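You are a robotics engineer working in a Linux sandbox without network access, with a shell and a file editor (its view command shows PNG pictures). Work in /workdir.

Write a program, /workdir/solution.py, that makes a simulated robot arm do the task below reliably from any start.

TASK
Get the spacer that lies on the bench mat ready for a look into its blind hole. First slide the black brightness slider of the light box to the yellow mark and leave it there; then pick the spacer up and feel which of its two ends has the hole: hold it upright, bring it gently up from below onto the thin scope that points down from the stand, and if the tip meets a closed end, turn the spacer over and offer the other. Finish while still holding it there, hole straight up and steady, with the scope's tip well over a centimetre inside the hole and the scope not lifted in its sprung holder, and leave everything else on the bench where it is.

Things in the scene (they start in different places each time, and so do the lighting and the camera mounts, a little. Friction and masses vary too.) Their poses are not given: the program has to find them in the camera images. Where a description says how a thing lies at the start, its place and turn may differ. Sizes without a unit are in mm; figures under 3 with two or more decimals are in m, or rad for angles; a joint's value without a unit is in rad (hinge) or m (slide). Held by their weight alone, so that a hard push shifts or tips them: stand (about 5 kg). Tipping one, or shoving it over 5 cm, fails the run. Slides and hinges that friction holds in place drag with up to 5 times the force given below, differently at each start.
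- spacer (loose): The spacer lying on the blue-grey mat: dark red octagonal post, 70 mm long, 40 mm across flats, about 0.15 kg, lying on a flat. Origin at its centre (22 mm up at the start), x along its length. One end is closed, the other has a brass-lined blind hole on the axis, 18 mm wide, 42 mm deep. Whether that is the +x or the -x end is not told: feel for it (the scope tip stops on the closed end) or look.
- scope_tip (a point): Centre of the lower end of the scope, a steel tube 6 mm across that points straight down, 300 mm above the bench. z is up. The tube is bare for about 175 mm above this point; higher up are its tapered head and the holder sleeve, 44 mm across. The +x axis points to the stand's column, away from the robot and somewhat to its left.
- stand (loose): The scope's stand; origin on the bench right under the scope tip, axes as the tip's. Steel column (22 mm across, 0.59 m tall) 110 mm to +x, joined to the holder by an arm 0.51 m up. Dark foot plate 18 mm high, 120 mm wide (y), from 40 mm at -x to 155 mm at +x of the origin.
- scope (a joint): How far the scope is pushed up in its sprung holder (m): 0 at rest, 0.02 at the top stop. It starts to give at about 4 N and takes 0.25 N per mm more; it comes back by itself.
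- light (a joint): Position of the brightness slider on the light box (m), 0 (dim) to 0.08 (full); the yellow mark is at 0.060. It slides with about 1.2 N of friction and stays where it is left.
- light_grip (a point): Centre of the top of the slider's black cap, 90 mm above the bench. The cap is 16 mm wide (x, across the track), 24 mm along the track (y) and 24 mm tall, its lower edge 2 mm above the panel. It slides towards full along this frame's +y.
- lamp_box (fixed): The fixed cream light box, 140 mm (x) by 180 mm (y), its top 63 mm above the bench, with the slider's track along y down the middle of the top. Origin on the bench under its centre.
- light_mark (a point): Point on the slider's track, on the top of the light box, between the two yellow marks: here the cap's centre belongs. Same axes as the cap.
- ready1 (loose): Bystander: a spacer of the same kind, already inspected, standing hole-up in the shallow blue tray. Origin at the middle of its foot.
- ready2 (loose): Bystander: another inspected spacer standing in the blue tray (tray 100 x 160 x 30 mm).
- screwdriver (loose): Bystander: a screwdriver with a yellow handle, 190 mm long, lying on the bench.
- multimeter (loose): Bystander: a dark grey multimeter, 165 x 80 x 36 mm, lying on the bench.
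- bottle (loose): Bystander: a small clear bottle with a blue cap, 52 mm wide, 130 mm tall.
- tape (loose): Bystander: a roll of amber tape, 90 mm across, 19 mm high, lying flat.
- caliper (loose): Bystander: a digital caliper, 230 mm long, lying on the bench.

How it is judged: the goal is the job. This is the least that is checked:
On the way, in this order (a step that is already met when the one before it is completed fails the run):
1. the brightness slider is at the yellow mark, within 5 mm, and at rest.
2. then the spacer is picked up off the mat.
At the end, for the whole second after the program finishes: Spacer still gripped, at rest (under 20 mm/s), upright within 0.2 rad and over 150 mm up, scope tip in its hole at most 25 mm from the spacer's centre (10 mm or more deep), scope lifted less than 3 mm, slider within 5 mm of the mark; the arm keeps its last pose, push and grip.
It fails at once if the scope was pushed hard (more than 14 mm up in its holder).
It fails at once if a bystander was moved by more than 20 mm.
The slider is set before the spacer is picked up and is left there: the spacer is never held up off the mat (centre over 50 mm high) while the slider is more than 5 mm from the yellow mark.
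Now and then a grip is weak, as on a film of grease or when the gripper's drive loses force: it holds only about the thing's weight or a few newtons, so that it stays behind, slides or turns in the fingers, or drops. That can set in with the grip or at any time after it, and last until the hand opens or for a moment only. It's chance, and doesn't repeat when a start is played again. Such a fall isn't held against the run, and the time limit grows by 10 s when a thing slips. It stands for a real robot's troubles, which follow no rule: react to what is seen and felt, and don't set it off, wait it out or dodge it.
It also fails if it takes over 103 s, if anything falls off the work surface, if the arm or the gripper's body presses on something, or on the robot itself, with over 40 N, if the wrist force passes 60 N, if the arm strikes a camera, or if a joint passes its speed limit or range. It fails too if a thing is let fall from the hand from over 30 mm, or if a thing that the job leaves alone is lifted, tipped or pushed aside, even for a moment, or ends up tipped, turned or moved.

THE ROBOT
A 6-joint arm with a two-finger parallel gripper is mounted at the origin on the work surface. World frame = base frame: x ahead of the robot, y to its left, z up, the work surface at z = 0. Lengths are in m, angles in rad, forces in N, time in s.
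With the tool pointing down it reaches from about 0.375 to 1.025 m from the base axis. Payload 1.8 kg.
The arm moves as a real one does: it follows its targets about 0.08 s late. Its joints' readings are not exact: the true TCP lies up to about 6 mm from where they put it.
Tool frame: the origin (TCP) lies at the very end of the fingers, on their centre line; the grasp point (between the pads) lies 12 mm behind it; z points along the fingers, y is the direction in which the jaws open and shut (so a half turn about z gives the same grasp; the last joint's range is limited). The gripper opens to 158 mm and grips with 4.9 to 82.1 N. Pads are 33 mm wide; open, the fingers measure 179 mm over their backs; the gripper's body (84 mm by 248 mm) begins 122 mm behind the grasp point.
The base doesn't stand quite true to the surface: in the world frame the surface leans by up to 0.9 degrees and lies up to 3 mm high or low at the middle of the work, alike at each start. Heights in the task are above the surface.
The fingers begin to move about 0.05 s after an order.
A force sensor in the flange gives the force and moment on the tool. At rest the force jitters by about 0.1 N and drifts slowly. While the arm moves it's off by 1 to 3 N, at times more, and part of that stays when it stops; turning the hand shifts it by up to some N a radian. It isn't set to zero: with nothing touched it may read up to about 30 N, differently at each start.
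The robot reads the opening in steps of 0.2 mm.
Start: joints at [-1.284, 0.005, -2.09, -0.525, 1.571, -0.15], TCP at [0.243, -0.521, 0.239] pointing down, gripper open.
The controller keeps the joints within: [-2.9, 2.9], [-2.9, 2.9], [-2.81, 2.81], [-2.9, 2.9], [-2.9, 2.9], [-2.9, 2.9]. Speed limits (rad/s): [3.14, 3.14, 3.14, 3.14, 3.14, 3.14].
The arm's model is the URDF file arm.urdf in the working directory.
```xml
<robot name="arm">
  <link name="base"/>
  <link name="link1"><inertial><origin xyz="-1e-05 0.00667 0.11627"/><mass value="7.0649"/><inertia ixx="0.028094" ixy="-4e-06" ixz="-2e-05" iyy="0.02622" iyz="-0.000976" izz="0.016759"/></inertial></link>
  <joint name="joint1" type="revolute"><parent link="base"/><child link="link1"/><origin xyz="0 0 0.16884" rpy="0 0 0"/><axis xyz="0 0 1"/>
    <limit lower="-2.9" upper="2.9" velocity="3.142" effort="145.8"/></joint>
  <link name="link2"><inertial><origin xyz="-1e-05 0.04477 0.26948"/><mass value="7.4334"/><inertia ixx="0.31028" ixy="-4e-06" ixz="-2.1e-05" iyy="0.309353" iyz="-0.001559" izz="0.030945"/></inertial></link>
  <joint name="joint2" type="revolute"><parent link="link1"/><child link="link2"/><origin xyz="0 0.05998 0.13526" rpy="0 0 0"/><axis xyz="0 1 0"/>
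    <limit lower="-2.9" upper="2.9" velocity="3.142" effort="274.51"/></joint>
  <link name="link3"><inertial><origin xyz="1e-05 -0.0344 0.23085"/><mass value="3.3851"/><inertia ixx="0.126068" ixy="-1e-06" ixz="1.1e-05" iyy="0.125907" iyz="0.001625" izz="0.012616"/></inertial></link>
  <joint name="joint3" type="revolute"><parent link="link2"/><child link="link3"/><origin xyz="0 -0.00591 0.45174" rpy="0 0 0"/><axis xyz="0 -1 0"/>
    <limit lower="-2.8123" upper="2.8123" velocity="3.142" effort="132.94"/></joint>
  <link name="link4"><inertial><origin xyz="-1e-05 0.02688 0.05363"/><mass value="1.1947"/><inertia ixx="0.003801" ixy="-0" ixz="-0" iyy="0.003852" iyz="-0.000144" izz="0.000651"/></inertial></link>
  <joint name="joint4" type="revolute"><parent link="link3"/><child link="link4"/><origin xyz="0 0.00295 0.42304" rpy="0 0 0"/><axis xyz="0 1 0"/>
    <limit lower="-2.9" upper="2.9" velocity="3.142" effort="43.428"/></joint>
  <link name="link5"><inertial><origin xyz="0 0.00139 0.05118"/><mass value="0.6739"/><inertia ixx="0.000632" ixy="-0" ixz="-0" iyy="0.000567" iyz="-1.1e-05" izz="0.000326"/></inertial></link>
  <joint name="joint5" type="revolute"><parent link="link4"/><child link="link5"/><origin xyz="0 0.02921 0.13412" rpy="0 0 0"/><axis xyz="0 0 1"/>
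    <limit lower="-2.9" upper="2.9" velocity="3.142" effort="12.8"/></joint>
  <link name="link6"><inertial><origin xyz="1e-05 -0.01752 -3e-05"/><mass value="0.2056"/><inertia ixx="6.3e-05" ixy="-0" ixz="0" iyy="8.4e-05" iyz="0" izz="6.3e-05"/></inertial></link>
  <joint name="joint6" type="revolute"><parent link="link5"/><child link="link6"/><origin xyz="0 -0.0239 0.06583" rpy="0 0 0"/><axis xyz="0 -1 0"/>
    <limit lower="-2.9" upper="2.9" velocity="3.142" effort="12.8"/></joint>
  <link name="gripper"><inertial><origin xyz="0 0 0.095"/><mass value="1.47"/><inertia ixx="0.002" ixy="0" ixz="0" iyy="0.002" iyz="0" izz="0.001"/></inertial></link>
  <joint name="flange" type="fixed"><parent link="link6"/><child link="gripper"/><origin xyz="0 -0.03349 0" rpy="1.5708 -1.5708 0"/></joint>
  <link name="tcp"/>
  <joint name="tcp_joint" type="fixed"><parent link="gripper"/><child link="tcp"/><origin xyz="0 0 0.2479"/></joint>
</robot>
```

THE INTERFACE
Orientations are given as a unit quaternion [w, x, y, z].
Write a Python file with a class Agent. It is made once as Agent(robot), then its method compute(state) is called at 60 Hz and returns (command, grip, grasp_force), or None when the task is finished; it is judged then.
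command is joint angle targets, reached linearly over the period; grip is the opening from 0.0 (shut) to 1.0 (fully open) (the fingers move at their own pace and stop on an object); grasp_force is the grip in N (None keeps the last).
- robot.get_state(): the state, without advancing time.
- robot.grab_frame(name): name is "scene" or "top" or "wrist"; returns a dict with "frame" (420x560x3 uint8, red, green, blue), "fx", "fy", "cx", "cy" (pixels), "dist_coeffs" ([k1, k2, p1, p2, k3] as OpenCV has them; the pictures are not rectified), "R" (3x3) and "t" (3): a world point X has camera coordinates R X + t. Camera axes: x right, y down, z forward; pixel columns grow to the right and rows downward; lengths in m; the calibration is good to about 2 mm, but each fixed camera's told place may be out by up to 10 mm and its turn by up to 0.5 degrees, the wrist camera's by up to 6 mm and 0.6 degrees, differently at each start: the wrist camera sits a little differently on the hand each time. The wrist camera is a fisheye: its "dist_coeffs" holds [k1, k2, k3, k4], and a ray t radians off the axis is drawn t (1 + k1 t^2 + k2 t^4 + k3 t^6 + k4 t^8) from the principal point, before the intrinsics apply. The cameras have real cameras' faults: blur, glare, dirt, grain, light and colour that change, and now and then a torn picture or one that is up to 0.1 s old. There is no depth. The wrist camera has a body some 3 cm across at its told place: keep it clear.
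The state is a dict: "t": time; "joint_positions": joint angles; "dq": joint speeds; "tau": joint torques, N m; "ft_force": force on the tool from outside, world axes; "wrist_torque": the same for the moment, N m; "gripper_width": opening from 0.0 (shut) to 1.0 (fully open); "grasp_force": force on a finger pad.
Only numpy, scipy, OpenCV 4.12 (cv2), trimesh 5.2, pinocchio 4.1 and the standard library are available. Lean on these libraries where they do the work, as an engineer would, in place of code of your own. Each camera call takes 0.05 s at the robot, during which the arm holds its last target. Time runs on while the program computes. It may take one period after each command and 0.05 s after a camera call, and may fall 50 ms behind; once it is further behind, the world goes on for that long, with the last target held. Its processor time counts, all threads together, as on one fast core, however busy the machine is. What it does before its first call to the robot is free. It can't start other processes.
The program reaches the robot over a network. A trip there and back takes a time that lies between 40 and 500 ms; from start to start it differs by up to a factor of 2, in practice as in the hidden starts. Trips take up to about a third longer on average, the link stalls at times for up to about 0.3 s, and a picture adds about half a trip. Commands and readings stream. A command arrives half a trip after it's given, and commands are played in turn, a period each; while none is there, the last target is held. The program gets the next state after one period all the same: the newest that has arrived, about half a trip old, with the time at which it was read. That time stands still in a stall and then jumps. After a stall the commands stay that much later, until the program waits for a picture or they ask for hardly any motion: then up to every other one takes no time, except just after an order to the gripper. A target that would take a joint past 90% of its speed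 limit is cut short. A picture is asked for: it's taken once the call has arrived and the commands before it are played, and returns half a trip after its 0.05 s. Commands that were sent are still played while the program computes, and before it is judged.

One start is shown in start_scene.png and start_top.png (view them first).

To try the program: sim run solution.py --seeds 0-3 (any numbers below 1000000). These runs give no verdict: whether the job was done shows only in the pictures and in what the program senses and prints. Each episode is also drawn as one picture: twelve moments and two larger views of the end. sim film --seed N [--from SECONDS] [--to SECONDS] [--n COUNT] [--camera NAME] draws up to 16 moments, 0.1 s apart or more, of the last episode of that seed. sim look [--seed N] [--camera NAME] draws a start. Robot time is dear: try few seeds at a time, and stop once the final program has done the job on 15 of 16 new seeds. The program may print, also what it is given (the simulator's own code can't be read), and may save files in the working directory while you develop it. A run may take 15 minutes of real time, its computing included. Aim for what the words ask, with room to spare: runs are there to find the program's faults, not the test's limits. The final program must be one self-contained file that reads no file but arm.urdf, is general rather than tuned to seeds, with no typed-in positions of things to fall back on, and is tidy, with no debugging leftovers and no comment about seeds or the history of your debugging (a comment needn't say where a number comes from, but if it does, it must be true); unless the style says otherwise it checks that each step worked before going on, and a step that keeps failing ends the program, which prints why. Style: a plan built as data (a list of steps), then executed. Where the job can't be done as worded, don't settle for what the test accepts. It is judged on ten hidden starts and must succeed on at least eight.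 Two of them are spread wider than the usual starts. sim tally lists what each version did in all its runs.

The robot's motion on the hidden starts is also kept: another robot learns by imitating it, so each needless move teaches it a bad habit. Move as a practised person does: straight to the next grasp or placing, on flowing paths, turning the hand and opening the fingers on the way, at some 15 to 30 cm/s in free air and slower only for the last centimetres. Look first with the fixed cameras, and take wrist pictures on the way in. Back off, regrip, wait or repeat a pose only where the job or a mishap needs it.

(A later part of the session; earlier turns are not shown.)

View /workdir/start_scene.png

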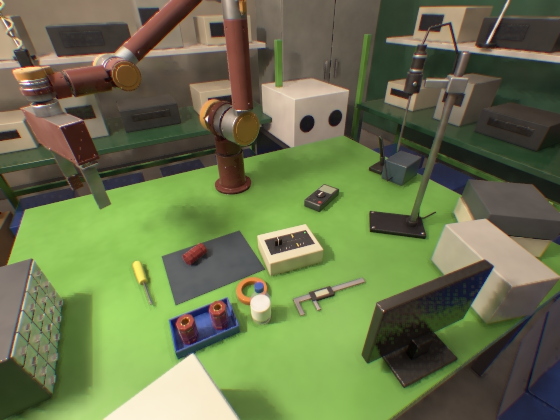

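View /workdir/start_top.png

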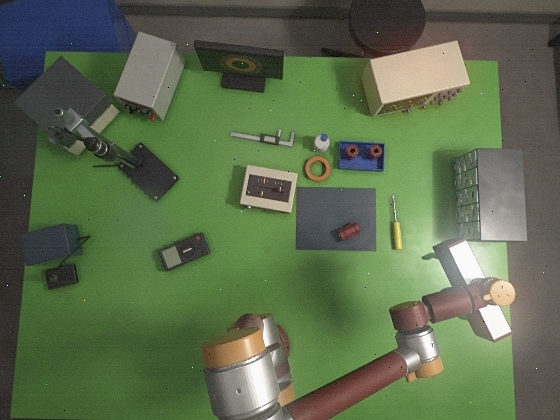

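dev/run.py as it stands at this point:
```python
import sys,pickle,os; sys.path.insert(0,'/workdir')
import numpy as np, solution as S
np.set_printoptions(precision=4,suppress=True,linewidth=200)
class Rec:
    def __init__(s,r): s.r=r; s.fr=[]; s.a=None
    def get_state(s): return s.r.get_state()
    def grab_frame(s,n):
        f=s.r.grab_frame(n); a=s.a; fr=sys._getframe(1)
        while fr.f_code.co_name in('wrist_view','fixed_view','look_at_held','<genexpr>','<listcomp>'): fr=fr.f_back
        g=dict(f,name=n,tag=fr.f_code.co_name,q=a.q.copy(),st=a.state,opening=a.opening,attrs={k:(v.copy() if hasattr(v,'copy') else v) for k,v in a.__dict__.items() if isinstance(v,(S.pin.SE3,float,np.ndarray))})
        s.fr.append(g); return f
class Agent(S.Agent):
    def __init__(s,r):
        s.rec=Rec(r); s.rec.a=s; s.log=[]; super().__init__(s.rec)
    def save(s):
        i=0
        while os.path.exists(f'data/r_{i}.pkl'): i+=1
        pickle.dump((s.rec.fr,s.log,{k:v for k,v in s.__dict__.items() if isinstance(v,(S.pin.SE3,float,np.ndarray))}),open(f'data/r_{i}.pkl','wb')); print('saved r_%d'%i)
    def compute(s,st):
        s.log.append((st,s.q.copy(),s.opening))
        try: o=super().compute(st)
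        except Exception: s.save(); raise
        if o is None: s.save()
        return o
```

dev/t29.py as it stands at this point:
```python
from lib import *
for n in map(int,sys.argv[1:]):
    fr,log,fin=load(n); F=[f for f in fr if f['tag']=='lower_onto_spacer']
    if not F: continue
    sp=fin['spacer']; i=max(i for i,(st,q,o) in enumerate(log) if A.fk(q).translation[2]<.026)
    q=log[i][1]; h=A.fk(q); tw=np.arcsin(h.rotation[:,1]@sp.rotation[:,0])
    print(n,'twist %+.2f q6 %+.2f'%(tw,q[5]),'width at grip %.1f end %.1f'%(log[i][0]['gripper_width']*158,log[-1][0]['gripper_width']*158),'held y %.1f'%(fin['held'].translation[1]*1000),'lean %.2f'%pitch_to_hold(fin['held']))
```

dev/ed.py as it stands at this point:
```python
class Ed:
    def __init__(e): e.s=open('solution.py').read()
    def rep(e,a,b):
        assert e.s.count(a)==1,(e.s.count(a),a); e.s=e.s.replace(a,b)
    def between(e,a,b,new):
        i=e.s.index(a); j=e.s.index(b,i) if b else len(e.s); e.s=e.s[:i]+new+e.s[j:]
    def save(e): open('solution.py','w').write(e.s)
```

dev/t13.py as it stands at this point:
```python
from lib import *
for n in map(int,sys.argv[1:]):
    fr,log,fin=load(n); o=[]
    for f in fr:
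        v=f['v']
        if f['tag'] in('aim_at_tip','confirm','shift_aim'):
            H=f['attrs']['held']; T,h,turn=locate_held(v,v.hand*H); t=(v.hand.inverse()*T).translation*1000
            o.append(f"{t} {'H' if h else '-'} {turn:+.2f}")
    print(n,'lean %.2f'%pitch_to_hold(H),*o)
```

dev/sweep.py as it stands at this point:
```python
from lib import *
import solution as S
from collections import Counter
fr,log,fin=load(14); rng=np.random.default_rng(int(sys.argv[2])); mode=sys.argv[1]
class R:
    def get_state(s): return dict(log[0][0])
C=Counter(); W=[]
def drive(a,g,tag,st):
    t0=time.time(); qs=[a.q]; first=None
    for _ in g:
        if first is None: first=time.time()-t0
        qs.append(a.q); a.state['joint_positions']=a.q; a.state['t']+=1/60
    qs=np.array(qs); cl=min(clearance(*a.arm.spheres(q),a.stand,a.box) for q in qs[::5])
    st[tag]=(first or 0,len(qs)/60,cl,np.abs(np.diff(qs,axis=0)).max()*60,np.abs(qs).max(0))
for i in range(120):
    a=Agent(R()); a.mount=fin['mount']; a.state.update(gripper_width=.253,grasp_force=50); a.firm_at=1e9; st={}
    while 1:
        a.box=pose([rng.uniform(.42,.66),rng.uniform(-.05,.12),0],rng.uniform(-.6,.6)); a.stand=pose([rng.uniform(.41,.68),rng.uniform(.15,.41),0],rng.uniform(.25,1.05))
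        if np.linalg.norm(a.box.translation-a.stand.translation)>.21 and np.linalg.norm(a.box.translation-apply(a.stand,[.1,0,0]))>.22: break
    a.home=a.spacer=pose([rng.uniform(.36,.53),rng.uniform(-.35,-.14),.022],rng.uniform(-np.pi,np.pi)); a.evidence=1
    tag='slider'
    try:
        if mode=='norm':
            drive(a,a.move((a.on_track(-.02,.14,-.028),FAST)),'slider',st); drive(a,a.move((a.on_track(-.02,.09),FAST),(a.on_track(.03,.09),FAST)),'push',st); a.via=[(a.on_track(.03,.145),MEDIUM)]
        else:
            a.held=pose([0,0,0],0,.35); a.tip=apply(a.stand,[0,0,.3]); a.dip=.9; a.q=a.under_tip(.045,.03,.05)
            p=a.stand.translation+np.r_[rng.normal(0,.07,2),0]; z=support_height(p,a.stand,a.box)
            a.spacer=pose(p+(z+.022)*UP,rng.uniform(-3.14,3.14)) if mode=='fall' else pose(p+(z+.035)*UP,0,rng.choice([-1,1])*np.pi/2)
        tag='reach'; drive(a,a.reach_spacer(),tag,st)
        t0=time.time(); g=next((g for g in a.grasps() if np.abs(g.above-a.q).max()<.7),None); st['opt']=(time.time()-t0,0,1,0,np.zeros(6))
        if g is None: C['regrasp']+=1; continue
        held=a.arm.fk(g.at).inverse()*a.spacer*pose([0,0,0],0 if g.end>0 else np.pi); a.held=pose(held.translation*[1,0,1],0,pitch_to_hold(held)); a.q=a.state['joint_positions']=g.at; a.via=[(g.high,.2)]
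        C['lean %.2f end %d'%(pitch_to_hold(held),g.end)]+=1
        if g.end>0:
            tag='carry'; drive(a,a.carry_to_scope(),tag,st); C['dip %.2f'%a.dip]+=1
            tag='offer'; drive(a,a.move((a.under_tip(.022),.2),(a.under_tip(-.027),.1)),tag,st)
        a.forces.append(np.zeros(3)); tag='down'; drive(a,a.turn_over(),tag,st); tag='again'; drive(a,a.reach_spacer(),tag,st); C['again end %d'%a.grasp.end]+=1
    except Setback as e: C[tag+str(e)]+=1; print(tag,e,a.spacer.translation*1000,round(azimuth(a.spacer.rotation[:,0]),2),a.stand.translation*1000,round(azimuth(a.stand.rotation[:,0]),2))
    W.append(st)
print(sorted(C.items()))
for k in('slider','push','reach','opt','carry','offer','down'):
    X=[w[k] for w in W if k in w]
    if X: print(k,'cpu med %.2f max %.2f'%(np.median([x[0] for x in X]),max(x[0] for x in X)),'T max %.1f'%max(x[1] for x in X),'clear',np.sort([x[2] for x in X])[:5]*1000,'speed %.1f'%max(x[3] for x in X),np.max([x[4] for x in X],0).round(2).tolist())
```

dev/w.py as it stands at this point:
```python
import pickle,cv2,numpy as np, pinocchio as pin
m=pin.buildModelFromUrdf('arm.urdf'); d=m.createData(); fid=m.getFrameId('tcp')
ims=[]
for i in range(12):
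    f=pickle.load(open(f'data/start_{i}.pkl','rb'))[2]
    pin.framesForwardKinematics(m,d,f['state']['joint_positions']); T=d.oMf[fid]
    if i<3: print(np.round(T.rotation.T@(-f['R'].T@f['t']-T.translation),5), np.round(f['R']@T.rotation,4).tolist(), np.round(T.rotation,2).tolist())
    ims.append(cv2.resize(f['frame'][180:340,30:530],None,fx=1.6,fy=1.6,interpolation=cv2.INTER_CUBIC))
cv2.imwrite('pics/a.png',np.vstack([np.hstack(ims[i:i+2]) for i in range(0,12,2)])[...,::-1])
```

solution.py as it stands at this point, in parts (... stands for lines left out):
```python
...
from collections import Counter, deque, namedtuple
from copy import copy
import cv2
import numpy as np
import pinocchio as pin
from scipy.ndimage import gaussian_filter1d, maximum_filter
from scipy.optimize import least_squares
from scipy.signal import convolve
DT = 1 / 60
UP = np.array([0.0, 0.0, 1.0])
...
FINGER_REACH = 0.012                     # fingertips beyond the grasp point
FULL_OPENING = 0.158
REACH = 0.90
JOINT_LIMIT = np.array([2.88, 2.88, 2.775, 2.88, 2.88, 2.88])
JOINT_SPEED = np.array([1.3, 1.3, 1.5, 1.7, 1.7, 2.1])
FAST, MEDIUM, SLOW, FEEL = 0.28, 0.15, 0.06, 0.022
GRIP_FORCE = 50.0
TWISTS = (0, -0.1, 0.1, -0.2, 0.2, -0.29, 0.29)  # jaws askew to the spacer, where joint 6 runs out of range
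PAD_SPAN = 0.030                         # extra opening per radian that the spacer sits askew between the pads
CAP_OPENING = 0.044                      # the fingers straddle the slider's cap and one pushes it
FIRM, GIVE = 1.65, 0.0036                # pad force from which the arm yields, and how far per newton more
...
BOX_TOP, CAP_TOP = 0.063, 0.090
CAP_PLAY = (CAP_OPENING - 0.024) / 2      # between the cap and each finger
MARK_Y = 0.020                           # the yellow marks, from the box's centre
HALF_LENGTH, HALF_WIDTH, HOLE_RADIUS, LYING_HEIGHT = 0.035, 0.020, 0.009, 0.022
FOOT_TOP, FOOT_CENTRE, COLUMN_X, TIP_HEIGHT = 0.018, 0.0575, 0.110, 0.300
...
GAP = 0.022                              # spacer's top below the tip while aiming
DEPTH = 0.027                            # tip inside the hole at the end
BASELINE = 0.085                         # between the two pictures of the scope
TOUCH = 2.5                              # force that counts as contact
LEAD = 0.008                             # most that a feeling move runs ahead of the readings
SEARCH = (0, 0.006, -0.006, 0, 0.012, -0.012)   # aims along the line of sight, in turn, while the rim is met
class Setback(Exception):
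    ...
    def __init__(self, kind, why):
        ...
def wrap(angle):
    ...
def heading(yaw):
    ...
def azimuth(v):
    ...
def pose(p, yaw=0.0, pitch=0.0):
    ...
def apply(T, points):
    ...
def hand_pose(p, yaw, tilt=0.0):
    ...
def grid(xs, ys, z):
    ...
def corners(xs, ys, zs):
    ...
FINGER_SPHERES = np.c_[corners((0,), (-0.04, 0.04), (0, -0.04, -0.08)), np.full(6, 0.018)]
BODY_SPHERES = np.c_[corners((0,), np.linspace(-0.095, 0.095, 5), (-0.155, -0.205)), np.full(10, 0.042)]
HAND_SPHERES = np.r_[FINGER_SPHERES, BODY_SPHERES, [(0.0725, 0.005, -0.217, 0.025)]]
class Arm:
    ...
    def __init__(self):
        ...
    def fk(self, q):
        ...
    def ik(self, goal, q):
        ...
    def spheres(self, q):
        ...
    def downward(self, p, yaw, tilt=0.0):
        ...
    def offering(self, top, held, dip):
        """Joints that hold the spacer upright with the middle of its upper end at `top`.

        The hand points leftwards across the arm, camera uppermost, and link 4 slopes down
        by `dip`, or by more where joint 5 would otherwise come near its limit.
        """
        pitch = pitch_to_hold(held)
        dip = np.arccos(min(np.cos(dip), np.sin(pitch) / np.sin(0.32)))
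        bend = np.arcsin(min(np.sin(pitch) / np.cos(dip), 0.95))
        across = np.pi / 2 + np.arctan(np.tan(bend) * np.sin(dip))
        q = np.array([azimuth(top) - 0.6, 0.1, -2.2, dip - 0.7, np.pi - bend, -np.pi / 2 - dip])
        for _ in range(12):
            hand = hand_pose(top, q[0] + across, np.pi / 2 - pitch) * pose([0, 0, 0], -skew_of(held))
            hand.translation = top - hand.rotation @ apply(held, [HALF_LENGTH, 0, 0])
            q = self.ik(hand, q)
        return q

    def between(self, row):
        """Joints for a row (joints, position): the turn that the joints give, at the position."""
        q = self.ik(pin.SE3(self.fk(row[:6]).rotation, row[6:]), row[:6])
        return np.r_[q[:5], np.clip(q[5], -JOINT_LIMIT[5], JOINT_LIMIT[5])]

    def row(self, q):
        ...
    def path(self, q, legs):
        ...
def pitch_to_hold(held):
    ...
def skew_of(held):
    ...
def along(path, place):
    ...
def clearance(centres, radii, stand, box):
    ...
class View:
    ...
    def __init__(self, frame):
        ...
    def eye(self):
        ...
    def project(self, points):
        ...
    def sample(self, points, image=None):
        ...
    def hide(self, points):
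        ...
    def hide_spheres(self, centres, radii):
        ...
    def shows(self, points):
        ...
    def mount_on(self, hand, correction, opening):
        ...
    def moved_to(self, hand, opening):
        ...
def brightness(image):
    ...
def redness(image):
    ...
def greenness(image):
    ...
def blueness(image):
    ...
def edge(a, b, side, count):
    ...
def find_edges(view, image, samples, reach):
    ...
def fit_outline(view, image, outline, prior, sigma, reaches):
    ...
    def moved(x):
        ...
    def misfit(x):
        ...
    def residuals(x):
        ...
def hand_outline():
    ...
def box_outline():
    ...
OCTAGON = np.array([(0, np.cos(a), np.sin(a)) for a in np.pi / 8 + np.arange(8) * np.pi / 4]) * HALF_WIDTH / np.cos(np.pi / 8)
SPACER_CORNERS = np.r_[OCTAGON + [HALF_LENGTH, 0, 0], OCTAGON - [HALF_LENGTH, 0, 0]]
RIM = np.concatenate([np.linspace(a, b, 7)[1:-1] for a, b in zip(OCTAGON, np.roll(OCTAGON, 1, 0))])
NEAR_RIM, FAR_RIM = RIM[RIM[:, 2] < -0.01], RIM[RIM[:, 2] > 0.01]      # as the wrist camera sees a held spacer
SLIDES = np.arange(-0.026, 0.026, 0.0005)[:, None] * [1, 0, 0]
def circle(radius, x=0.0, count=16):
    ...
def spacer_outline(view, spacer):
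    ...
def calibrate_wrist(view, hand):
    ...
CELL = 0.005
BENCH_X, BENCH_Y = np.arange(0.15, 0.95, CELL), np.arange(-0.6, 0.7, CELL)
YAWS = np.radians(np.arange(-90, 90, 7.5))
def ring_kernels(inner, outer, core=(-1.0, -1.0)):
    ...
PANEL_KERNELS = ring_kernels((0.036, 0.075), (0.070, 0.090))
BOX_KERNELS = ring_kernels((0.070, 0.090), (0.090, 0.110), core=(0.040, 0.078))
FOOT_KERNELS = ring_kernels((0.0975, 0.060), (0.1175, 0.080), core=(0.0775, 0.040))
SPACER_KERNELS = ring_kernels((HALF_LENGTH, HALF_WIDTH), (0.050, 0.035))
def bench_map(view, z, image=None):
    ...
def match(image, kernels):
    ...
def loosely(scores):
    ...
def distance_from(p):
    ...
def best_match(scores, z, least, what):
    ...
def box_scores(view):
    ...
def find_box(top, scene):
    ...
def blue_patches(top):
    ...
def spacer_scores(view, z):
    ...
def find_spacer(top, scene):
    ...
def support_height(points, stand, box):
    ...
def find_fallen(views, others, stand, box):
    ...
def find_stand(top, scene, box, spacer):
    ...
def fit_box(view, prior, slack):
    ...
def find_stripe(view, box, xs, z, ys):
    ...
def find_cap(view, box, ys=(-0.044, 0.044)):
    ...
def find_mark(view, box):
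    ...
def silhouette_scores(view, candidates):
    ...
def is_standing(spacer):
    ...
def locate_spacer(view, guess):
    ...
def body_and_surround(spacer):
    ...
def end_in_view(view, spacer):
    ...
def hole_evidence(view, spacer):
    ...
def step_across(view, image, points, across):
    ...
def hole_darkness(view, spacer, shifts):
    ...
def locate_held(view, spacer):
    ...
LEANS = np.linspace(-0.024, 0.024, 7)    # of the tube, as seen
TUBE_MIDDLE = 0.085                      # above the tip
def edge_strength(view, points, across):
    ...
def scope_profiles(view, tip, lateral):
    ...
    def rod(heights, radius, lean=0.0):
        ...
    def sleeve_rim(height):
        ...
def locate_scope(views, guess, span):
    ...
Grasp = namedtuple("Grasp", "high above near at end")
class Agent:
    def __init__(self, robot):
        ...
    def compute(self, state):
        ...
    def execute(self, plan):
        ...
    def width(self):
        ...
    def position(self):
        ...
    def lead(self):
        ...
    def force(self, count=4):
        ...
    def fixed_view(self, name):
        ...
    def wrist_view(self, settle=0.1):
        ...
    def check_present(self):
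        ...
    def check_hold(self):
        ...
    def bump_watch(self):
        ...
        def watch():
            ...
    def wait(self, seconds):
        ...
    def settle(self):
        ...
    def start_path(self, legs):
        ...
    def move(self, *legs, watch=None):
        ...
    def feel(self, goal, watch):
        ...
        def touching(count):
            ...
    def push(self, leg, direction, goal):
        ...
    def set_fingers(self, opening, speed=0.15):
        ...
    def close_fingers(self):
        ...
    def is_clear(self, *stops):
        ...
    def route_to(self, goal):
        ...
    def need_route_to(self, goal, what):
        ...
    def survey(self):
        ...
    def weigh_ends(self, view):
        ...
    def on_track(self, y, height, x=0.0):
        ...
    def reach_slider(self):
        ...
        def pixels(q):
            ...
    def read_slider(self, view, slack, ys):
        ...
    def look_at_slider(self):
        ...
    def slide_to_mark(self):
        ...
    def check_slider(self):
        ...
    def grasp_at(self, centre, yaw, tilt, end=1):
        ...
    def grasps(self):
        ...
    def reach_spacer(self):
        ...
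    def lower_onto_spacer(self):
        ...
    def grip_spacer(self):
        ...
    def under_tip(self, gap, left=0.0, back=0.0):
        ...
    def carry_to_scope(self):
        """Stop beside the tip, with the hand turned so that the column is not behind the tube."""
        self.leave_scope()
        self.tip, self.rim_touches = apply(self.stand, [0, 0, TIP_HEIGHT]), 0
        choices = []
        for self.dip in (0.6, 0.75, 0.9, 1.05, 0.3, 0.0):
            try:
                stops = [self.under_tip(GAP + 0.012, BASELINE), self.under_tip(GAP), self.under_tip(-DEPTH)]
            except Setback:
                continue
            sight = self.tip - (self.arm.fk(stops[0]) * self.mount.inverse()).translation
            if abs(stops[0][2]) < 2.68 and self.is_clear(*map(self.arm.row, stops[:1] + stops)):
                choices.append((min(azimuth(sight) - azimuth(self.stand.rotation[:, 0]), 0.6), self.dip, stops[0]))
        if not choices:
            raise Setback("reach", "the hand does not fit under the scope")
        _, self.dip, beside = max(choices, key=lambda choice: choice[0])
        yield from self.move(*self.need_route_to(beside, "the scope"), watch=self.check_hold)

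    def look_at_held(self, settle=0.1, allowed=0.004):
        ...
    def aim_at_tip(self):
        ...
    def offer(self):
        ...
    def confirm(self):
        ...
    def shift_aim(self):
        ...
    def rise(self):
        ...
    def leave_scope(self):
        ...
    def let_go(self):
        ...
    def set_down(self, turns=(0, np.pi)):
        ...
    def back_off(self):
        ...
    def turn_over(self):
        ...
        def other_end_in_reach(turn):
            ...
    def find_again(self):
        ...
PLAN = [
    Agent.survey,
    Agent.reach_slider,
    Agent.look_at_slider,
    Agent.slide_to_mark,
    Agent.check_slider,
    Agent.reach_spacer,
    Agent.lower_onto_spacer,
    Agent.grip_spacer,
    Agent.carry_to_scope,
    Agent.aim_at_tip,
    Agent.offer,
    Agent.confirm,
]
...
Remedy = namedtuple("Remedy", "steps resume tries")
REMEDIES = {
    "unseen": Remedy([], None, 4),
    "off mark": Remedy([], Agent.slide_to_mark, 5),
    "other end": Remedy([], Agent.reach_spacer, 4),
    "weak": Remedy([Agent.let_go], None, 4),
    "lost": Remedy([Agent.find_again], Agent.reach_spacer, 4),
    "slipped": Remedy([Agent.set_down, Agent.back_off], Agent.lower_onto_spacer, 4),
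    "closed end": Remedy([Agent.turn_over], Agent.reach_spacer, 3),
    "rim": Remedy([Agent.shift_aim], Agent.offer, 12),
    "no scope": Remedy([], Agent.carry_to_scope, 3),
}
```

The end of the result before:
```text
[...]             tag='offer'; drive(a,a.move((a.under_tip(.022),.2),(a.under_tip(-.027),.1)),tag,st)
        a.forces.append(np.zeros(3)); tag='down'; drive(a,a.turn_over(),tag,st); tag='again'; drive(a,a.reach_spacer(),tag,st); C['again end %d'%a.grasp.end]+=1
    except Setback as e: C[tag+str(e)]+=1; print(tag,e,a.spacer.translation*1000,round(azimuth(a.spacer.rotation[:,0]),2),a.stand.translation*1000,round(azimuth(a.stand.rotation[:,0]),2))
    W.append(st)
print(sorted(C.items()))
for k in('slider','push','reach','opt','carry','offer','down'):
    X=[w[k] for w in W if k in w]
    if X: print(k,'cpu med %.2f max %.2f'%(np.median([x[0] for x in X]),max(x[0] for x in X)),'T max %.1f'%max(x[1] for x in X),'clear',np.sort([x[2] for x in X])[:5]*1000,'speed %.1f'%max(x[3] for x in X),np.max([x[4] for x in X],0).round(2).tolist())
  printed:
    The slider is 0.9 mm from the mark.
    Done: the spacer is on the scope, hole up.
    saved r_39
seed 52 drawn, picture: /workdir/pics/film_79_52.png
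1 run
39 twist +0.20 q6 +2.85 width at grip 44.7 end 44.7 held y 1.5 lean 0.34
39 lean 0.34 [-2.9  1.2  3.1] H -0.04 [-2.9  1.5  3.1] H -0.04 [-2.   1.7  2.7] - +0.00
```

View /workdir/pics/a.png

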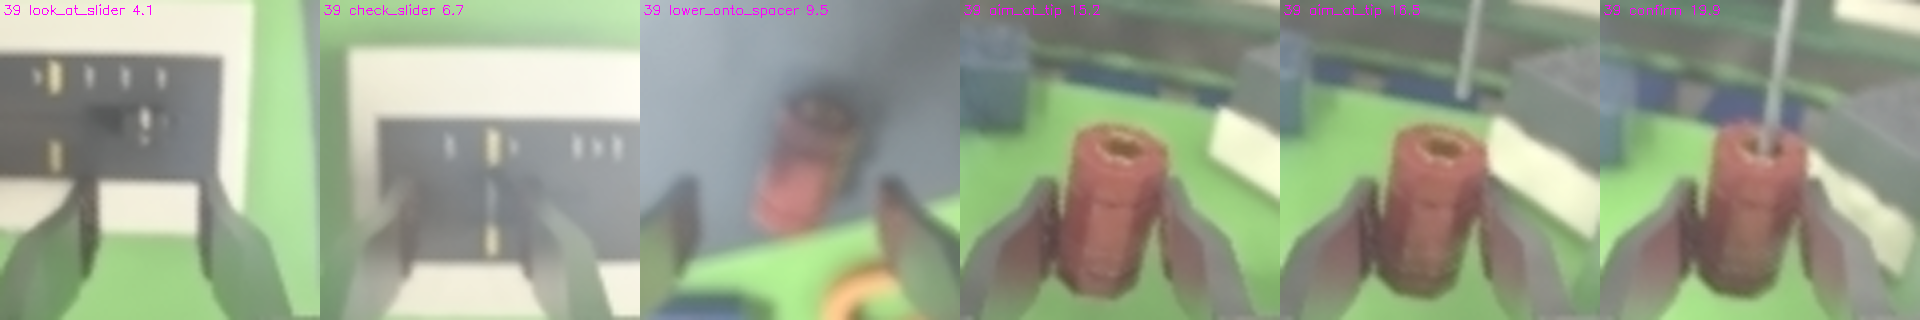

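```bash
cd /workdir && sed -e 's/a.firm_at=1e9;/a.firm_at=1e9; a.held_width=.04;/' -e 's/pose(held.translation\*\[1,0,1\],0,pitch/pose(held.translation*[1,0,1],skew_of(held),pitch/' -i dev/sweep.py && sed -e 's/a.evidence=1$/a.evidence=1; a.home=a.spacer=pose(a.home.translation,azimuth(a.home.translation)-.14+np.pi+rng.uniform(-.3,.3))/' -e 's/range(120)/range(80)/' dev/sweep.py > dev/sweep2.py && python dev/sweep2.py norm 1; python dev/sweep.py norm 2; python dev/sweep.py stand 2 | tail -8
```

```bash
cd /workdir && sim run dev/run.py --seeds 119 2>&1 | tail -8;  sim run dev/run.py --seeds 123 2>&1 | tail -8; python dev/t29.py 40 41
```

```text
[('again end 1', 80), ('dip 0.60', 53), ('dip 0.75', 5), ('dip 0.90', 9), ('dip 1.05', 11), ('lean 0.12 end 1', 1), ('lean 0.13 end 1', 14), ('lean 0.19 end 1', 3), ('lean 0.20 end -1', 2), ('lean 0.20 end 1', 10), ('lean 0.27 end 1', 4), ('lean 0.28 end 1', 5), ('lean 0.33 end 1', 4), ('lean 0.34 end 1', 9), ('lean 0.35 end 1', 28)]
slider cpu med 0.01 max 0.01 T max 3.0 clear [ 94.9  96.  105.1 113.2 113.4] speed 0.8 [1.28, 0.43, 2.64, 0.87, 1.57, 0.9]
push cpu med 0.00 max 0.00 T max 0.9 clear [49.  60.  61.1 62.2 64.4] speed 0.9 [0.34, 0.45, 2.65, 1.08, 1.57, 0.9]
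reach cpu med 0.02 max 0.04 T max 3.0 clear [48.8 60.  61.  62.  64.3] speed 2.2 [0.97, 0.49, 2.73, 1.91, 1.71, 2.87]
opt cpu med 0.00 max 0.03 T max 0.0 clear [1000 1000 1000 1000 1000] speed 0.0 [0.0, 0.0, 0.0, 0.0, 0.0, 0.0]
carry cpu med 0.04 max 0.04 T max 3.8 clear [37.6 37.6 37.6 37.6 38.9] speed 2.4 [0.98, 0.7, 2.73, 2.1, 2.82, 2.88]
offer cpu med 0.00 max 0.00 T max 1.4 clear [17.4 17.4 17.4 17.4 17.4] speed 0.8 [0.56, 0.74, 2.67, 0.81, 2.83, 2.88]
down cpu med 0.03 max 0.03 T max 7.9 clear [17.4 17.4 17.4 17.4 17.4] speed 2.1 [0.89, 0.76, 2.73, 2.07, 2.83, 2.88]
[('again end 1', 120), ('dip 0.60', 70), ('dip 0.75', 8), ('dip 0.90', 20), ('dip 1.05', 21), ('lean 0.12 end 1', 1), ('lean 0.13 end 1', 2), ('lean 0.20 end -1', 1), ('lean 0.20 end 1', 3), ('lean 0.27 end 1', 1), ('lean 0.28 end 1', 3), ('lean 0.34 end 1', 2), ('lean 0.35 end 1', 107)]
slider cpu med 0.01 max 0.01 T max 3.1 clear [ 93.8  95.   99.7  99.9 111.5] speed 0.8 [1.28, 0.47, 2.66, 0.87, 1.57, 0.92]
push cpu med 0.00 max 0.00 T max 0.9 clear [43.5 43.9 48.1 58.9 65.3] speed 0.9 [0.37, 0.46, 2.66, 1.08, 1.57, 0.92]
reach cpu med 0.01 max 0.04 T max 3.2 clear [43.3 43.7 48.  58.8 65.2] speed 2.2 [1.12, 0.5, 2.75, 1.89, 1.92, 2.86]
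opt cpu med 0.00 max 0.03 T max 0.0 clear [1000 1000 1000 1000 1000] speed 0.0 [0.0, 0.0, 0.0, 0.0, 0.0, 0.0]
carry cpu med 0.04 max 0.04 T max 3.8 clear [37.6 37.6 37.6 37.6 37.6] speed 2.3 [1.11, 0.71, 2.76, 2.08, 2.82, 2.88]
offer cpu med 0.00 max 0.00 T max 1.4 clear [17.4 18.3 18.3 18.8 18.9] speed 1.0 [0.48, 0.92, 2.67, 1.02, 2.82, 2.88]
down cpu med 0.03 max 0.03 T max 7.8 clear [17.4 18.3 18.3 18.8 18.9] speed 2.5 [0.86, 0.93, 2.71, 2.07, 2.82, 2.88]
reach there is no clear way to the spacer [665.8 385.6  53. ] 0.0 [577.4 329.1   0. ] 0.33
reach there is no clear way to the spacer [579.4 482.4  53. ] 0.0 [509.9 391.6   0. ] 0.67
[('again end 1', 118), ('dip 0.30', 5), ('dip 0.60', 59), ('dip 0.75', 2), ('lean 0.77 end -1', 52), ('lean 0.77 end 1', 66), ('reachthere is no clear way to the spacer', 2)]
reach cpu med 0.01 max 0.12 T max 5.2 clear [4.5 5.5 6.  6.5 7.3] speed 3.0 [1.08, 0.95, 2.68, 2.45, 2.56, 2.56]
opt cpu med 0.00 max 0.01 T max 0.0 clear [1000 1000 1000 1000 1000] speed 0.0 [0.0, 0.0, 0.0, 0.0, 0.0, 0.0]
carry cpu med 0.03 max 0.05 T max 4.4 clear [ 4.5  9.6 10.2 10.3 10.6] speed 2.1 [1.02, 1.07, 2.69, 2.44, 2.37, 2.82]
offer cpu med 0.00 max 0.00 T max 1.4 clear [4.2 5.9 6.4 6.6 7.8] speed 0.7 [0.35, 0.7, 2.4, 0.6, 2.33, 2.82]
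down cpu med 0.03 max 0.06 T max 10.6 clear [4.2 4.2 5.  5.2 5.2] speed 2.5 [1.07, 1.06, 2.74, 2.49, 2.37, 2.82]
```

```text
seed 119: ran (21.64 s, 0.46 s of it while the program computed)
  peaks (forces smoothed over 0.04 s; joint_speed as a share of its limit): {'wrist_N': 8.94, 'joint_speed': 0.44}
  printed:
    The slider is 0.1 mm from the mark.
    Done: the spacer is on the scope, hole up.
    saved r_40
seed 119 drawn, picture: /workdir/pics/film_80_119.png
1 run
seed 123: ran (22.02 s, 0.55 s of it while the program computed)
  peaks (forces smoothed over 0.04 s; joint_speed as a share of its limit): {'wrist_N': 8.16, 'joint_speed': 0.67}
  printed:
    The slider is 0.9 mm from the mark.
    Done: the spacer is on the scope, hole up.
    saved r_41
seed 123 drawn, picture: /workdir/pics/film_81_123.png
1 run
40 twist +0.00 q6 +0.07 width at grip 40.2 end 40.2 held y 0.9 lean 0.35
41 twist -0.10 q6 -2.78 width at grip 41.2 end 41.2 held y -1.8 lean 0.35
```

```bash
cd /workdir && python - <<'E'
import sys; sys.path.insert(0,'dev')
from ed import Ed
e=Ed()
e.rep("""            if abs(stops[0][2]) < 2.68 and self.is_clear(*map(self.arm.row, stops[:1] + stops)):
""","""            comfortable = all(abs(q[2]) < 2.68 and abs(q[5]) < 2.84 for q in stops)
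            if comfortable and self.is_clear(*map(self.arm.row, stops[:1] + stops)):
""")
e.save()
E
python dev/sweep2.py norm 1 | cut -c1-250; python dev/sweep.py norm 2 | head -3 | cut -c1-250; python dev/t13.py 40 41; md5sum solution.py
```

```text
carry the hand does not fit under the scope [ 400.5 -215.9   22. ] 2.55 [622.6 365.3   0. ] 0.48
[('again end 1', 79), ('carrythe hand does not fit under the scope', 1), ('dip 0.60', 54), ('dip 0.75', 5), ('dip 0.90', 11), ('dip 1.05', 7), ('lean 0.12 end 1', 1), ('lean 0.13 end 1', 14), ('lean 0.19 end 1', 3), ('lean 0.20 end -1', 2), ('lean 0.
slider cpu med 0.01 max 0.01 T max 3.0 clear [ 94.9  96.  105.1 113.2 113.4] speed 0.8 [1.28, 0.43, 2.64, 0.87, 1.57, 0.9]
push cpu med 0.00 max 0.00 T max 0.9 clear [49.  60.  61.1 62.2 64.4] speed 0.9 [0.34, 0.45, 2.65, 1.08, 1.57, 0.9]
reach cpu med 0.02 max 0.04 T max 3.0 clear [48.8 60.  61.  62.  64.3] speed 2.2 [0.97, 0.49, 2.73, 1.91, 1.71, 2.87]
opt cpu med 0.01 max 0.03 T max 0.0 clear [1000 1000 1000 1000 1000] speed 0.0 [0.0, 0.0, 0.0, 0.0, 0.0, 0.0]
carry cpu med 0.04 max 0.05 T max 3.8 clear [37.6 37.6 37.6 37.6 38.9] speed 2.4 [0.98, 0.7, 2.73, 2.1, 2.82, 2.88]
offer cpu med 0.00 max 0.00 T max 1.4 clear [17.4 17.4 17.4 17.4 17.4] speed 0.8 [0.63, 0.74, 2.67, 0.81, 2.83, 2.84]
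down cpu med 0.03 max 0.03 T max 7.9 clear [17.4 17.4 17.4 17.4 17.4] speed 2.1 [0.89, 0.76, 2.73, 2.07, 2.83, 2.87]
carry the hand does not fit under the scope [ 360.4 -191.4   22. ] 2.97 [451.1 370.7   0. ] 0.99
carry the hand does not fit under the scope [ 387.3 -220.2   22. ] 2.48 [484.1 394.7   0. ] 0.33
[('again end 1', 118), ('carrythe hand does not fit under the scope', 2), ('dip 0.60', 68), ('dip 0.75', 8), ('dip 0.90', 20), ('dip 1.05', 21), ('lean 0.12 end 1', 1), ('lean 0.13 end 1', 2), ('lean 0.20 end -1', 1), ('lean 0.20 end 1', 3), ('lean 0
40 lean 0.35 [0.  1.  2.1] H -0.01 [-0.1  0.9  2.2] H -0.01 [0.  0.8 2.1] H -0.01
41 lean 0.35 [ 1.3 -2.2  1.6] H -0.11 [ 1.7 -1.8  1.5] H -0.06 [ 2.1 -1.8  1.3] H +0.01
54cb1f69a2c35be32ba7faa98abe67ab  solution.py
```

```bash
cd /workdir && python - <<'E'
import sys; sys.path.insert(0,'dev')
from ed import Ed
e=Ed()
e.rep("""            comfortable = all(abs(q[2]) < 2.68 and abs(q[5]) < 2.84 for q in stops)
            if comfortable and self.is_clear(*map(self.arm.row, stops[:1] + stops)):
                choices.append((min(azimuth(sight) - azimuth(self.stand.rotation[:, 0]), 0.6), self.dip, stops[0]))
""","""            apart = min(azimuth(sight) - azimuth(self.stand.rotation[:, 0]), 0.6)
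            lean = np.linalg.norm((self.arm.fk(stops[-1]) * self.held).rotation[:2, 0])
            if abs(stops[0][2]) < 2.68 and lean < 0.15 and self.is_clear(*map(self.arm.row, stops[:1] + stops)):
                choices.append((round(apart - 3 * lean, 2), self.dip, stops[0]))
""")
e.rep("""        by `dip`, or by more where joint 5 would otherwise come near its limit.
""","""        by `dip`, or by more where joint 5 would otherwise come near its limit. It rolls to
        cancel the spacer's skew, as far as joint 6 allows.
""")
e.between("        for _ in range(12):\n            hand = hand_pose(top","    def between(","""
        def under_top(hand, q):
            return self.ik(pin.SE3(hand.rotation, top - hand.rotation @ apply(held, [HALF_LENGTH, 0, 0])), q)

        for _ in range(12):
            q = under_top(hand_pose(top, q[0] + across, np.pi / 2 - pitch) * pose([0, 0, 0], -skew_of(held)), q)
        q[5] = max(q[5], 0.01 - JOINT_LIMIT[5])
        return under_top(self.fk(q), q)

""")
e.save()
s=open('dev/sweep2.py').read().replace("tag='offer';","C['tilt %.2f'%np.linalg.norm((a.arm.fk(a.under_tip(-.027))*a.held).rotation[:2,0])]+=1; tag='offer';"); open('dev/sweep2.py','w').write(s)
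E
python dev/sweep2.py norm 1 ; python dev/sweep.py norm 2 | head -3 | cut -c1-250; sed -n 135,162p solution.py; md5sum solution.py
```

```text
[('again end 1', 80), ('dip 0.60', 53), ('dip 0.75', 6), ('dip 0.90', 8), ('dip 1.05', 11), ('lean 0.12 end 1', 1), ('lean 0.13 end 1', 14), ('lean 0.19 end 1', 3), ('lean 0.20 end -1', 2), ('lean 0.20 end 1', 10), ('lean 0.27 end 1', 4), ('lean 0.28 end 1', 5), ('lean 0.33 end 1', 4), ('lean 0.34 end 1', 9), ('lean 0.35 end 1', 28), ('tilt 0.00', 76), ('tilt 0.08', 2)]
slider cpu med 0.01 max 0.01 T max 3.0 clear [ 94.9  96.  105.1 113.2 113.4] speed 0.8 [1.28, 0.43, 2.64, 0.87, 1.57, 0.9]
push cpu med 0.00 max 0.00 T max 0.9 clear [49.  60.  61.1 62.2 64.4] speed 0.9 [0.34, 0.45, 2.65, 1.08, 1.57, 0.9]
reach cpu med 0.01 max 0.03 T max 3.0 clear [48.8 60.  61.  62.  64.3] speed 2.2 [0.97, 0.49, 2.73, 1.91, 1.71, 2.87]
opt cpu med 0.00 max 0.02 T max 0.0 clear [1000 1000 1000 1000 1000] speed 0.0 [0.0, 0.0, 0.0, 0.0, 0.0, 0.0]
carry cpu med 0.03 max 0.04 T max 3.8 clear [37.6 37.6 37.6 37.6 38.9] speed 2.4 [0.98, 0.7, 2.73, 2.1, 2.82, 2.88]
offer cpu med 0.00 max 0.00 T max 1.4 clear [16.1 16.2 17.4 17.4 17.4] speed 0.8 [0.56, 0.74, 2.67, 0.81, 2.83, 2.87]
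down cpu med 0.02 max 0.03 T max 7.9 clear [16.1 16.2 17.4 17.4 17.4] speed 2.1 [0.89, 0.76, 2.73, 2.07, 2.83, 2.87]
carry the hand does not fit under the scope [ 360.4 -191.4   22. ] 2.97 [451.1 370.7   0. ] 0.99
[('again end 1', 119), ('carrythe hand does not fit under the scope', 1), ('dip 0.60', 70), ('dip 0.75', 8), ('dip 0.90', 19), ('dip 1.05', 21), ('lean 0.12 end 1', 1), ('lean 0.13 end 1', 2), ('lean 0.20 end -1', 1), ('lean 0.20 end 1', 3), ('lean 0
slider cpu med 0.01 max 0.01 T max 3.1 clear [ 93.8  95.   99.7  99.9 111.5] speed 0.8 [1.28, 0.47, 2.66, 0.87, 1.57, 0.92]

    def downward(self, p, yaw, tilt=0.0):
        """Joints for a hand pointing roughly down."""
        base = azimuth(p) - 0.18
        q = self.ik(hand_pose(p, yaw, tilt), np.array([base, 0.3, -2.3, -1.0, np.pi / 2, wrap(base - yaw)]))
        q[5] = wrap(q[5])
        return q

    def offering(self, top, held, dip):
        """Joints that hold the spacer upright with the middle of its upper end at `top`.

        The hand points leftwards across the arm, camera uppermost, and link 4 slopes down
        by `dip`, or by more where joint 5 would otherwise come near its limit. It rolls to
        cancel the spacer's skew, as far as joint 6 allows.
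        """
        pitch = pitch_to_hold(held)
        dip = np.arccos(min(np.cos(dip), np.sin(pitch) / np.sin(0.32)))
        bend = np.arcsin(min(np.sin(pitch) / np.cos(dip), 0.95))
        across = np.pi / 2 + np.arctan(np.tan(bend) * np.sin(dip))
        q = np.array([azimuth(top) - 0.6, 0.1, -2.2, dip - 0.7, np.pi - bend, -np.pi / 2 - dip])

        def under_top(hand, q):
            return self.ik(pin.SE3(hand.rotation, top - hand.rotation @ apply(held, [HALF_LENGTH, 0, 0])), q)

        for _ in range(12):
            q = under_top(hand_pose(top, q[0] + across, np.pi / 2 - pitch) * pose([0, 0, 0], -skew_of(held)), q)
        q[5] = max(q[5], 0.01 - JOINT_LIMIT[5])
        return under_top(self.fk(q), q)
5fde0eb9c3c1102c0b0c54372121249c  solution.py
```

```bash
cd /workdir && sim run solution.py --seeds 70-73 2>&1 | grep -v -e drawn -e printed
```

```bash
cd /workdir && sim run solution.py --seeds 74-77 2>&1 | grep -v -e drawn -e printed
```

```text
seed 70: ran (21.68 s, 0.56 s of it while the program computed)
  peaks (forces smoothed over 0.04 s; joint_speed as a share of its limit): {'wrist_N': 6.32, 'joint_speed': 0.33}
    The slider is 0.3 mm from the mark.
    Done: the spacer is on the scope, hole up.
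seed 71: ran (18.97 s, 0.54 s of it while the program computed)
  peaks (forces smoothed over 0.04 s; joint_speed as a share of its limit): {'wrist_N': 3.79, 'joint_speed': 0.43}
    The slider is 0.1 mm from the mark.
    Done: the spacer is on the scope, hole up.
seed 72: ran (21.22 s, 0.55 s of it while the program computed)
  peaks (forces smoothed over 0.04 s; joint_speed as a share of its limit): {'wrist_N': 8.62, 'joint_speed': 0.68}
    The slider is 1.3 mm from the mark.
    Done: the spacer is on the scope, hole up.
seed 73: ran (25.49 s, 0.57 s of it while the program computed)
  peaks (forces smoothed over 0.04 s; joint_speed as a share of its limit): {'wrist_N': 14.64, 'joint_speed': 0.69}
    The slider is 0.9 mm from the mark.
    11.0 s, carry_to_scope: the grip has gone weak
    Done: the spacer is on the scope, hole up.
4 run
```

```text
seed 74: ran (35.04 s, 0.54 s of it while the program computed)
  peaks (forces smoothed over 0.04 s; joint_speed as a share of its limit): {'wrist_N': 5.91, 'joint_speed': 0.66}
    The slider is 0.5 mm from the mark.
    10.1 s, lower_onto_spacer: the spacer has to be taken from another side
    16.8 s, carry_to_scope: the grip has gone weak
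    Done: the spacer is on the scope, hole up.
seed 75: ran (21.9 s, 0.53 s of it while the program computed)
  peaks (forces smoothed over 0.04 s; joint_speed as a share of its limit): {'wrist_N': 5.46, 'joint_speed': 0.46}
    The slider is 0.3 mm from the mark.
    Done: the spacer is on the scope, hole up.
seed 76: ran (22.83 s, 0.53 s of it while the program computed)
  peaks (forces smoothed over 0.04 s; joint_speed as a share of its limit): {'wrist_N': 3.5, 'joint_speed': 0.39}
    The slider is 0.4 mm from the mark.
    Done: the spacer is on the scope, hole up.
seed 77: ran (22.54 s, 0.53 s of it while the program computed)
  peaks (forces smoothed over 0.04 s; joint_speed as a share of its limit): {'wrist_N': 7.28, 'joint_speed': 0.53}
    The slider is 0.5 mm from the mark.
    Done: the spacer is on the scope, hole up.
4 run
```

```bash
cd /workdir && sim run solution.py --seeds 78-81 2>&1 | grep -v -e drawn -e printed
```

```bash
cd /workdir && sim run solution.py --seeds 82-85 2>&1 | grep -v -e drawn -e printed
```

```text
seed 78: ran (21.53 s, 0.54 s of it while the program computed)
  peaks (forces smoothed over 0.04 s; joint_speed as a share of its limit): {'wrist_N': 7.7, 'joint_speed': 0.59}
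    The slider is 0.0 mm from the mark.
    Done: the spacer is on the scope, hole up.
seed 79: ran (19.53 s, 0.56 s of it while the program computed)
  peaks (forces smoothed over 0.04 s; joint_speed as a share of its limit): {'wrist_N': 3.4, 'joint_speed': 0.4}
    The slider is 0.6 mm from the mark.
    Done: the spacer is on the scope, hole up.
seed 80: ran (29.43 s, 0.55 s of it while the program computed)
  peaks (forces smoothed over 0.04 s; joint_speed as a share of its limit): {'wrist_N': 15.9, 'joint_speed': 0.68}
    The slider is 0.8 mm from the mark.
    12.2 s, carry_to_scope: the spacer has twisted between the pads
    Done: the spacer is on the scope, hole up.
seed 81: ran (20.57 s, 0.56 s of it while the program computed)
  peaks (forces smoothed over 0.04 s; joint_speed as a share of its limit): {'wrist_N': 6.66, 'joint_speed': 0.45}
    The slider is 0.6 mm from the mark.
    Done: the spacer is on the scope, hole up.
4 run
```

```text
seed 82: ran (21.62 s, 0.57 s of it while the program computed)
  peaks (forces smoothed over 0.04 s; joint_speed as a share of its limit): {'wrist_N': 7.16, 'joint_speed': 0.69}
    The slider is 0.8 mm from the mark.
    Done: the spacer is on the scope, hole up.
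seed 83: ran (21.02 s, 0.57 s of it while the program computed)
  peaks (forces smoothed over 0.04 s; joint_speed as a share of its limit): {'wrist_N': 6.91, 'joint_speed': 0.67}
    The slider is 2.3 mm from the mark.
    Done: the spacer is on the scope, hole up.
seed 84: ran (22.28 s, 0.6 s of it while the program computed)
  peaks (forces smoothed over 0.04 s; joint_speed as a share of its limit): {'wrist_N': 7.21, 'joint_speed': 0.47}
    The slider is 0.6 mm from the mark.
    Done: the spacer is on the scope, hole up.
seed 85: ran (20.16 s, 0.57 s of it while the program computed)
  peaks (forces smoothed over 0.04 s; joint_speed as a share of its limit): {'wrist_N': 4.16, 'joint_speed': 0.55}
    The slider is 0.3 mm from the mark.
    Done: the spacer is on the scope, hole up.
4 run
```

```bash
cd /workdir && for s in $(seq 70 85); do p=$(sim film --seed $s --n 2 --from 10 --camera top | sed 's/picture: //'); mv $p data/top_$s.png; done; python - <<'E'
import cv2,glob,numpy as np,os
ims=[]
for s in range(70,86):
    f=max(glob.glob(f'pics/film_*_{s}.png'),key=os.path.getmtime); a=cv2.imread(f)
    w=cv2.resize(a[675+185:675+265,260:340],(240,240),interpolation=cv2.INTER_CUBIC)
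    t=cv2.imread(f'data/top_{s}.png')[:,:600]
    g=t.astype(int); m=cv2.blur(((g.min(-1)>130)&(g[...,2]>=g[...,1])).astype('f4'),(45,45)); m[:190]=0; m[300:]=0; m[:,:220]=0; m[:,340:]=0
    y,x=np.unravel_index(m.argmax(),m.shape)
    b=cv2.resize(t[y-40:y+40,x-40:x+40],(240,240),interpolation=cv2.INTER_CUBIC)
    cv2.putText(w,str(s),(3,16),0,.6,(255,0,255),2); ims.append(np.hstack([w,b]))
cv2.imwrite('pics/a.png',np.vstack([np.hstack(ims[i:i+4]) for i in range(0,16,4)]))
E
sim tally | tail -3; md5sum solution.py; grep -n -i -e seed -e "print(" -e "open(" solution.py; p=$(sim film --seed 80 --from 10.5 --to 19 --n 12 --camera wrist | sed 's/picture: //'); cp $p pics/b.png
```

View /workdir/pics/a.png

View /workdir/pics/b.png

```text
version 9, solution.py: 1 runs, on seeds 45; peak wrist force 7 N, highest fall 0 mm, largest shift of a thing to be left alone 0 mm
version 10, solution.py: 16 runs, on seeds 50-65; peak wrist force 9 N, highest fall 0 mm, largest shift of a thing to be left alone 0 mm
version 11, solution.py as it stands: 16 runs, on seeds 70-85; peak wrist force 16 N, highest fall 1 mm, largest shift of a thing to be left alone 0 mm
5fde0eb9c3c1102c0b0c54372121249c  solution.py
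769:                print(f"{self.state['t']:.1f} s, {step.__name__}: {setback}")
773:                    print(f"Giving up in {step.__name__}: {setback}")
779:        print("Done: the spacer is on the scope, hole up.")
1027:        print(f"The slider is {1000 * abs(miss):.1f} mm from the mark.")
```

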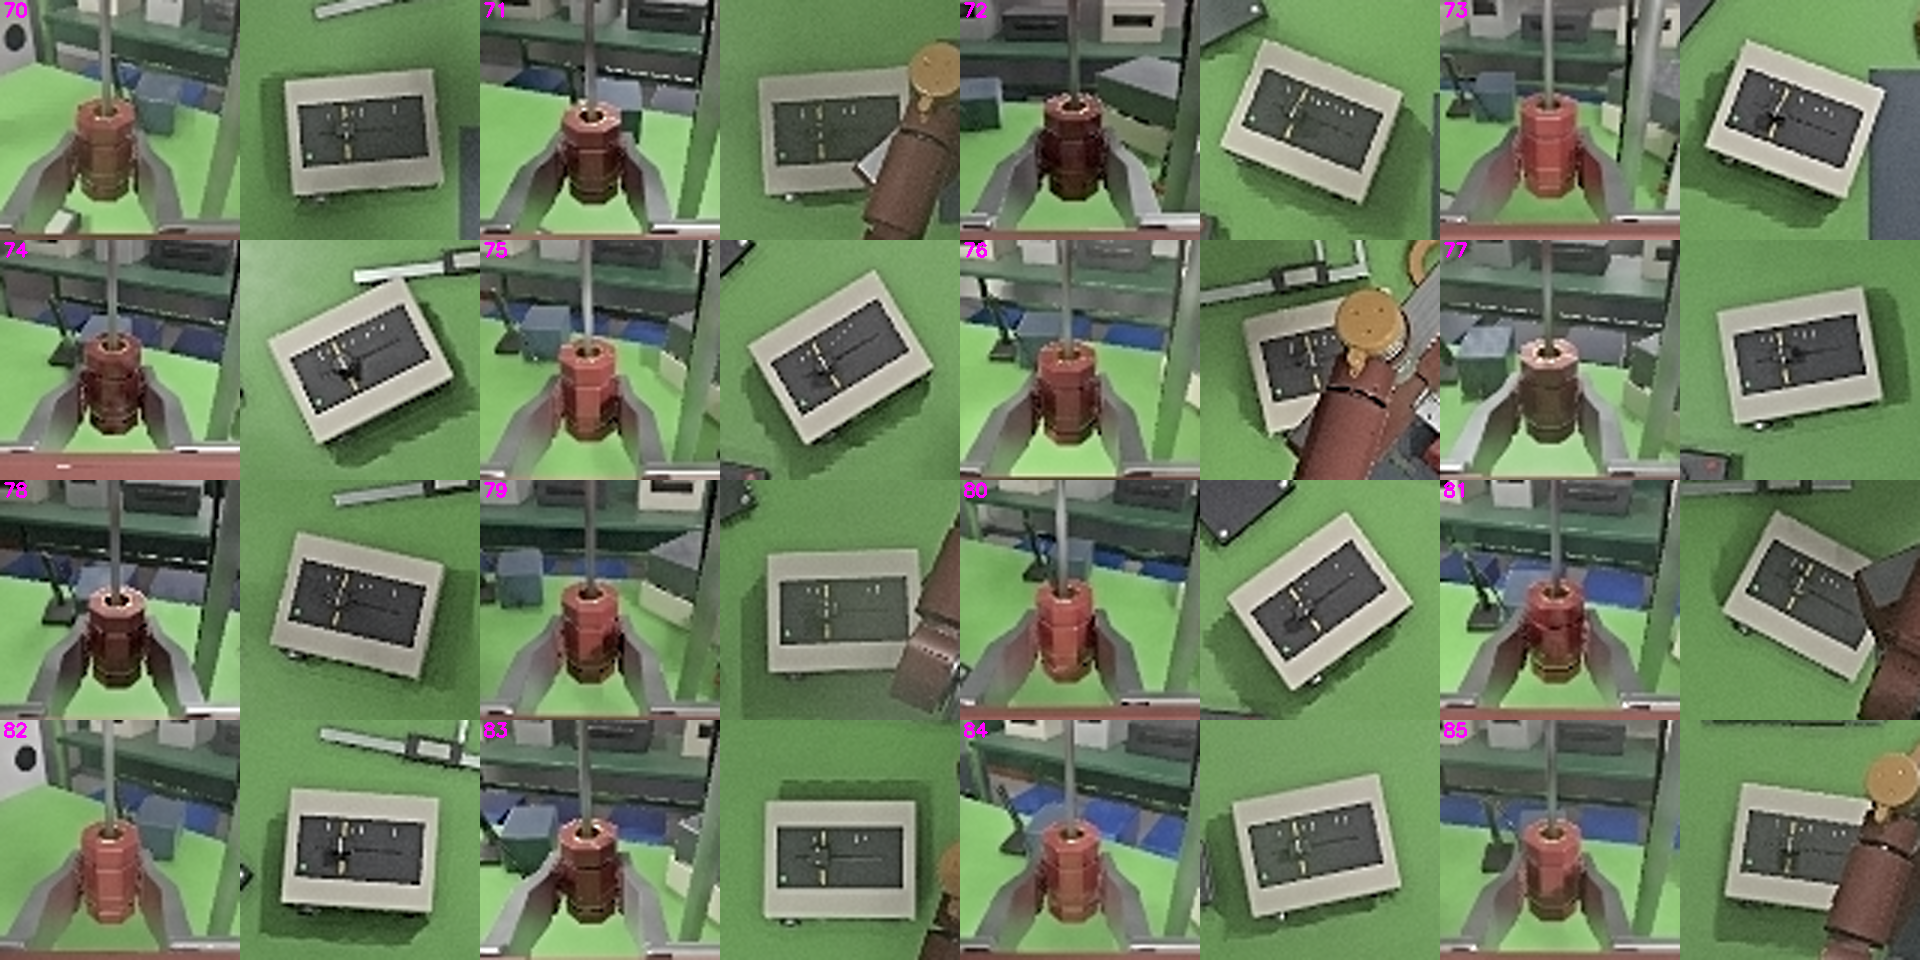

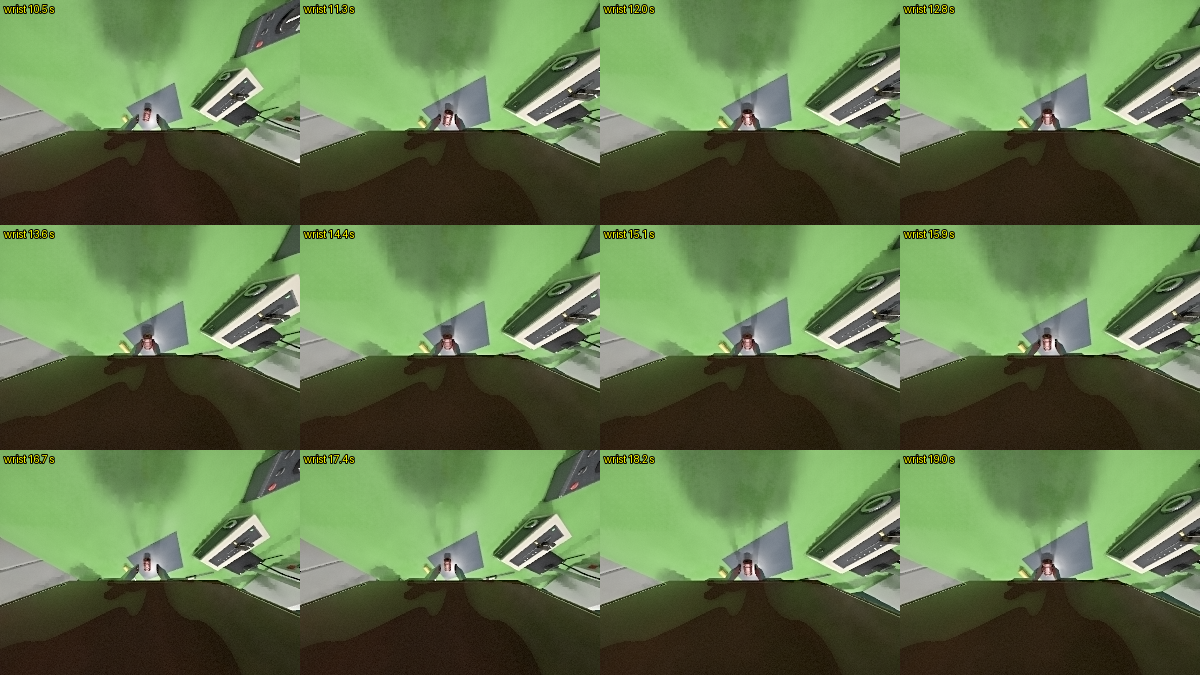

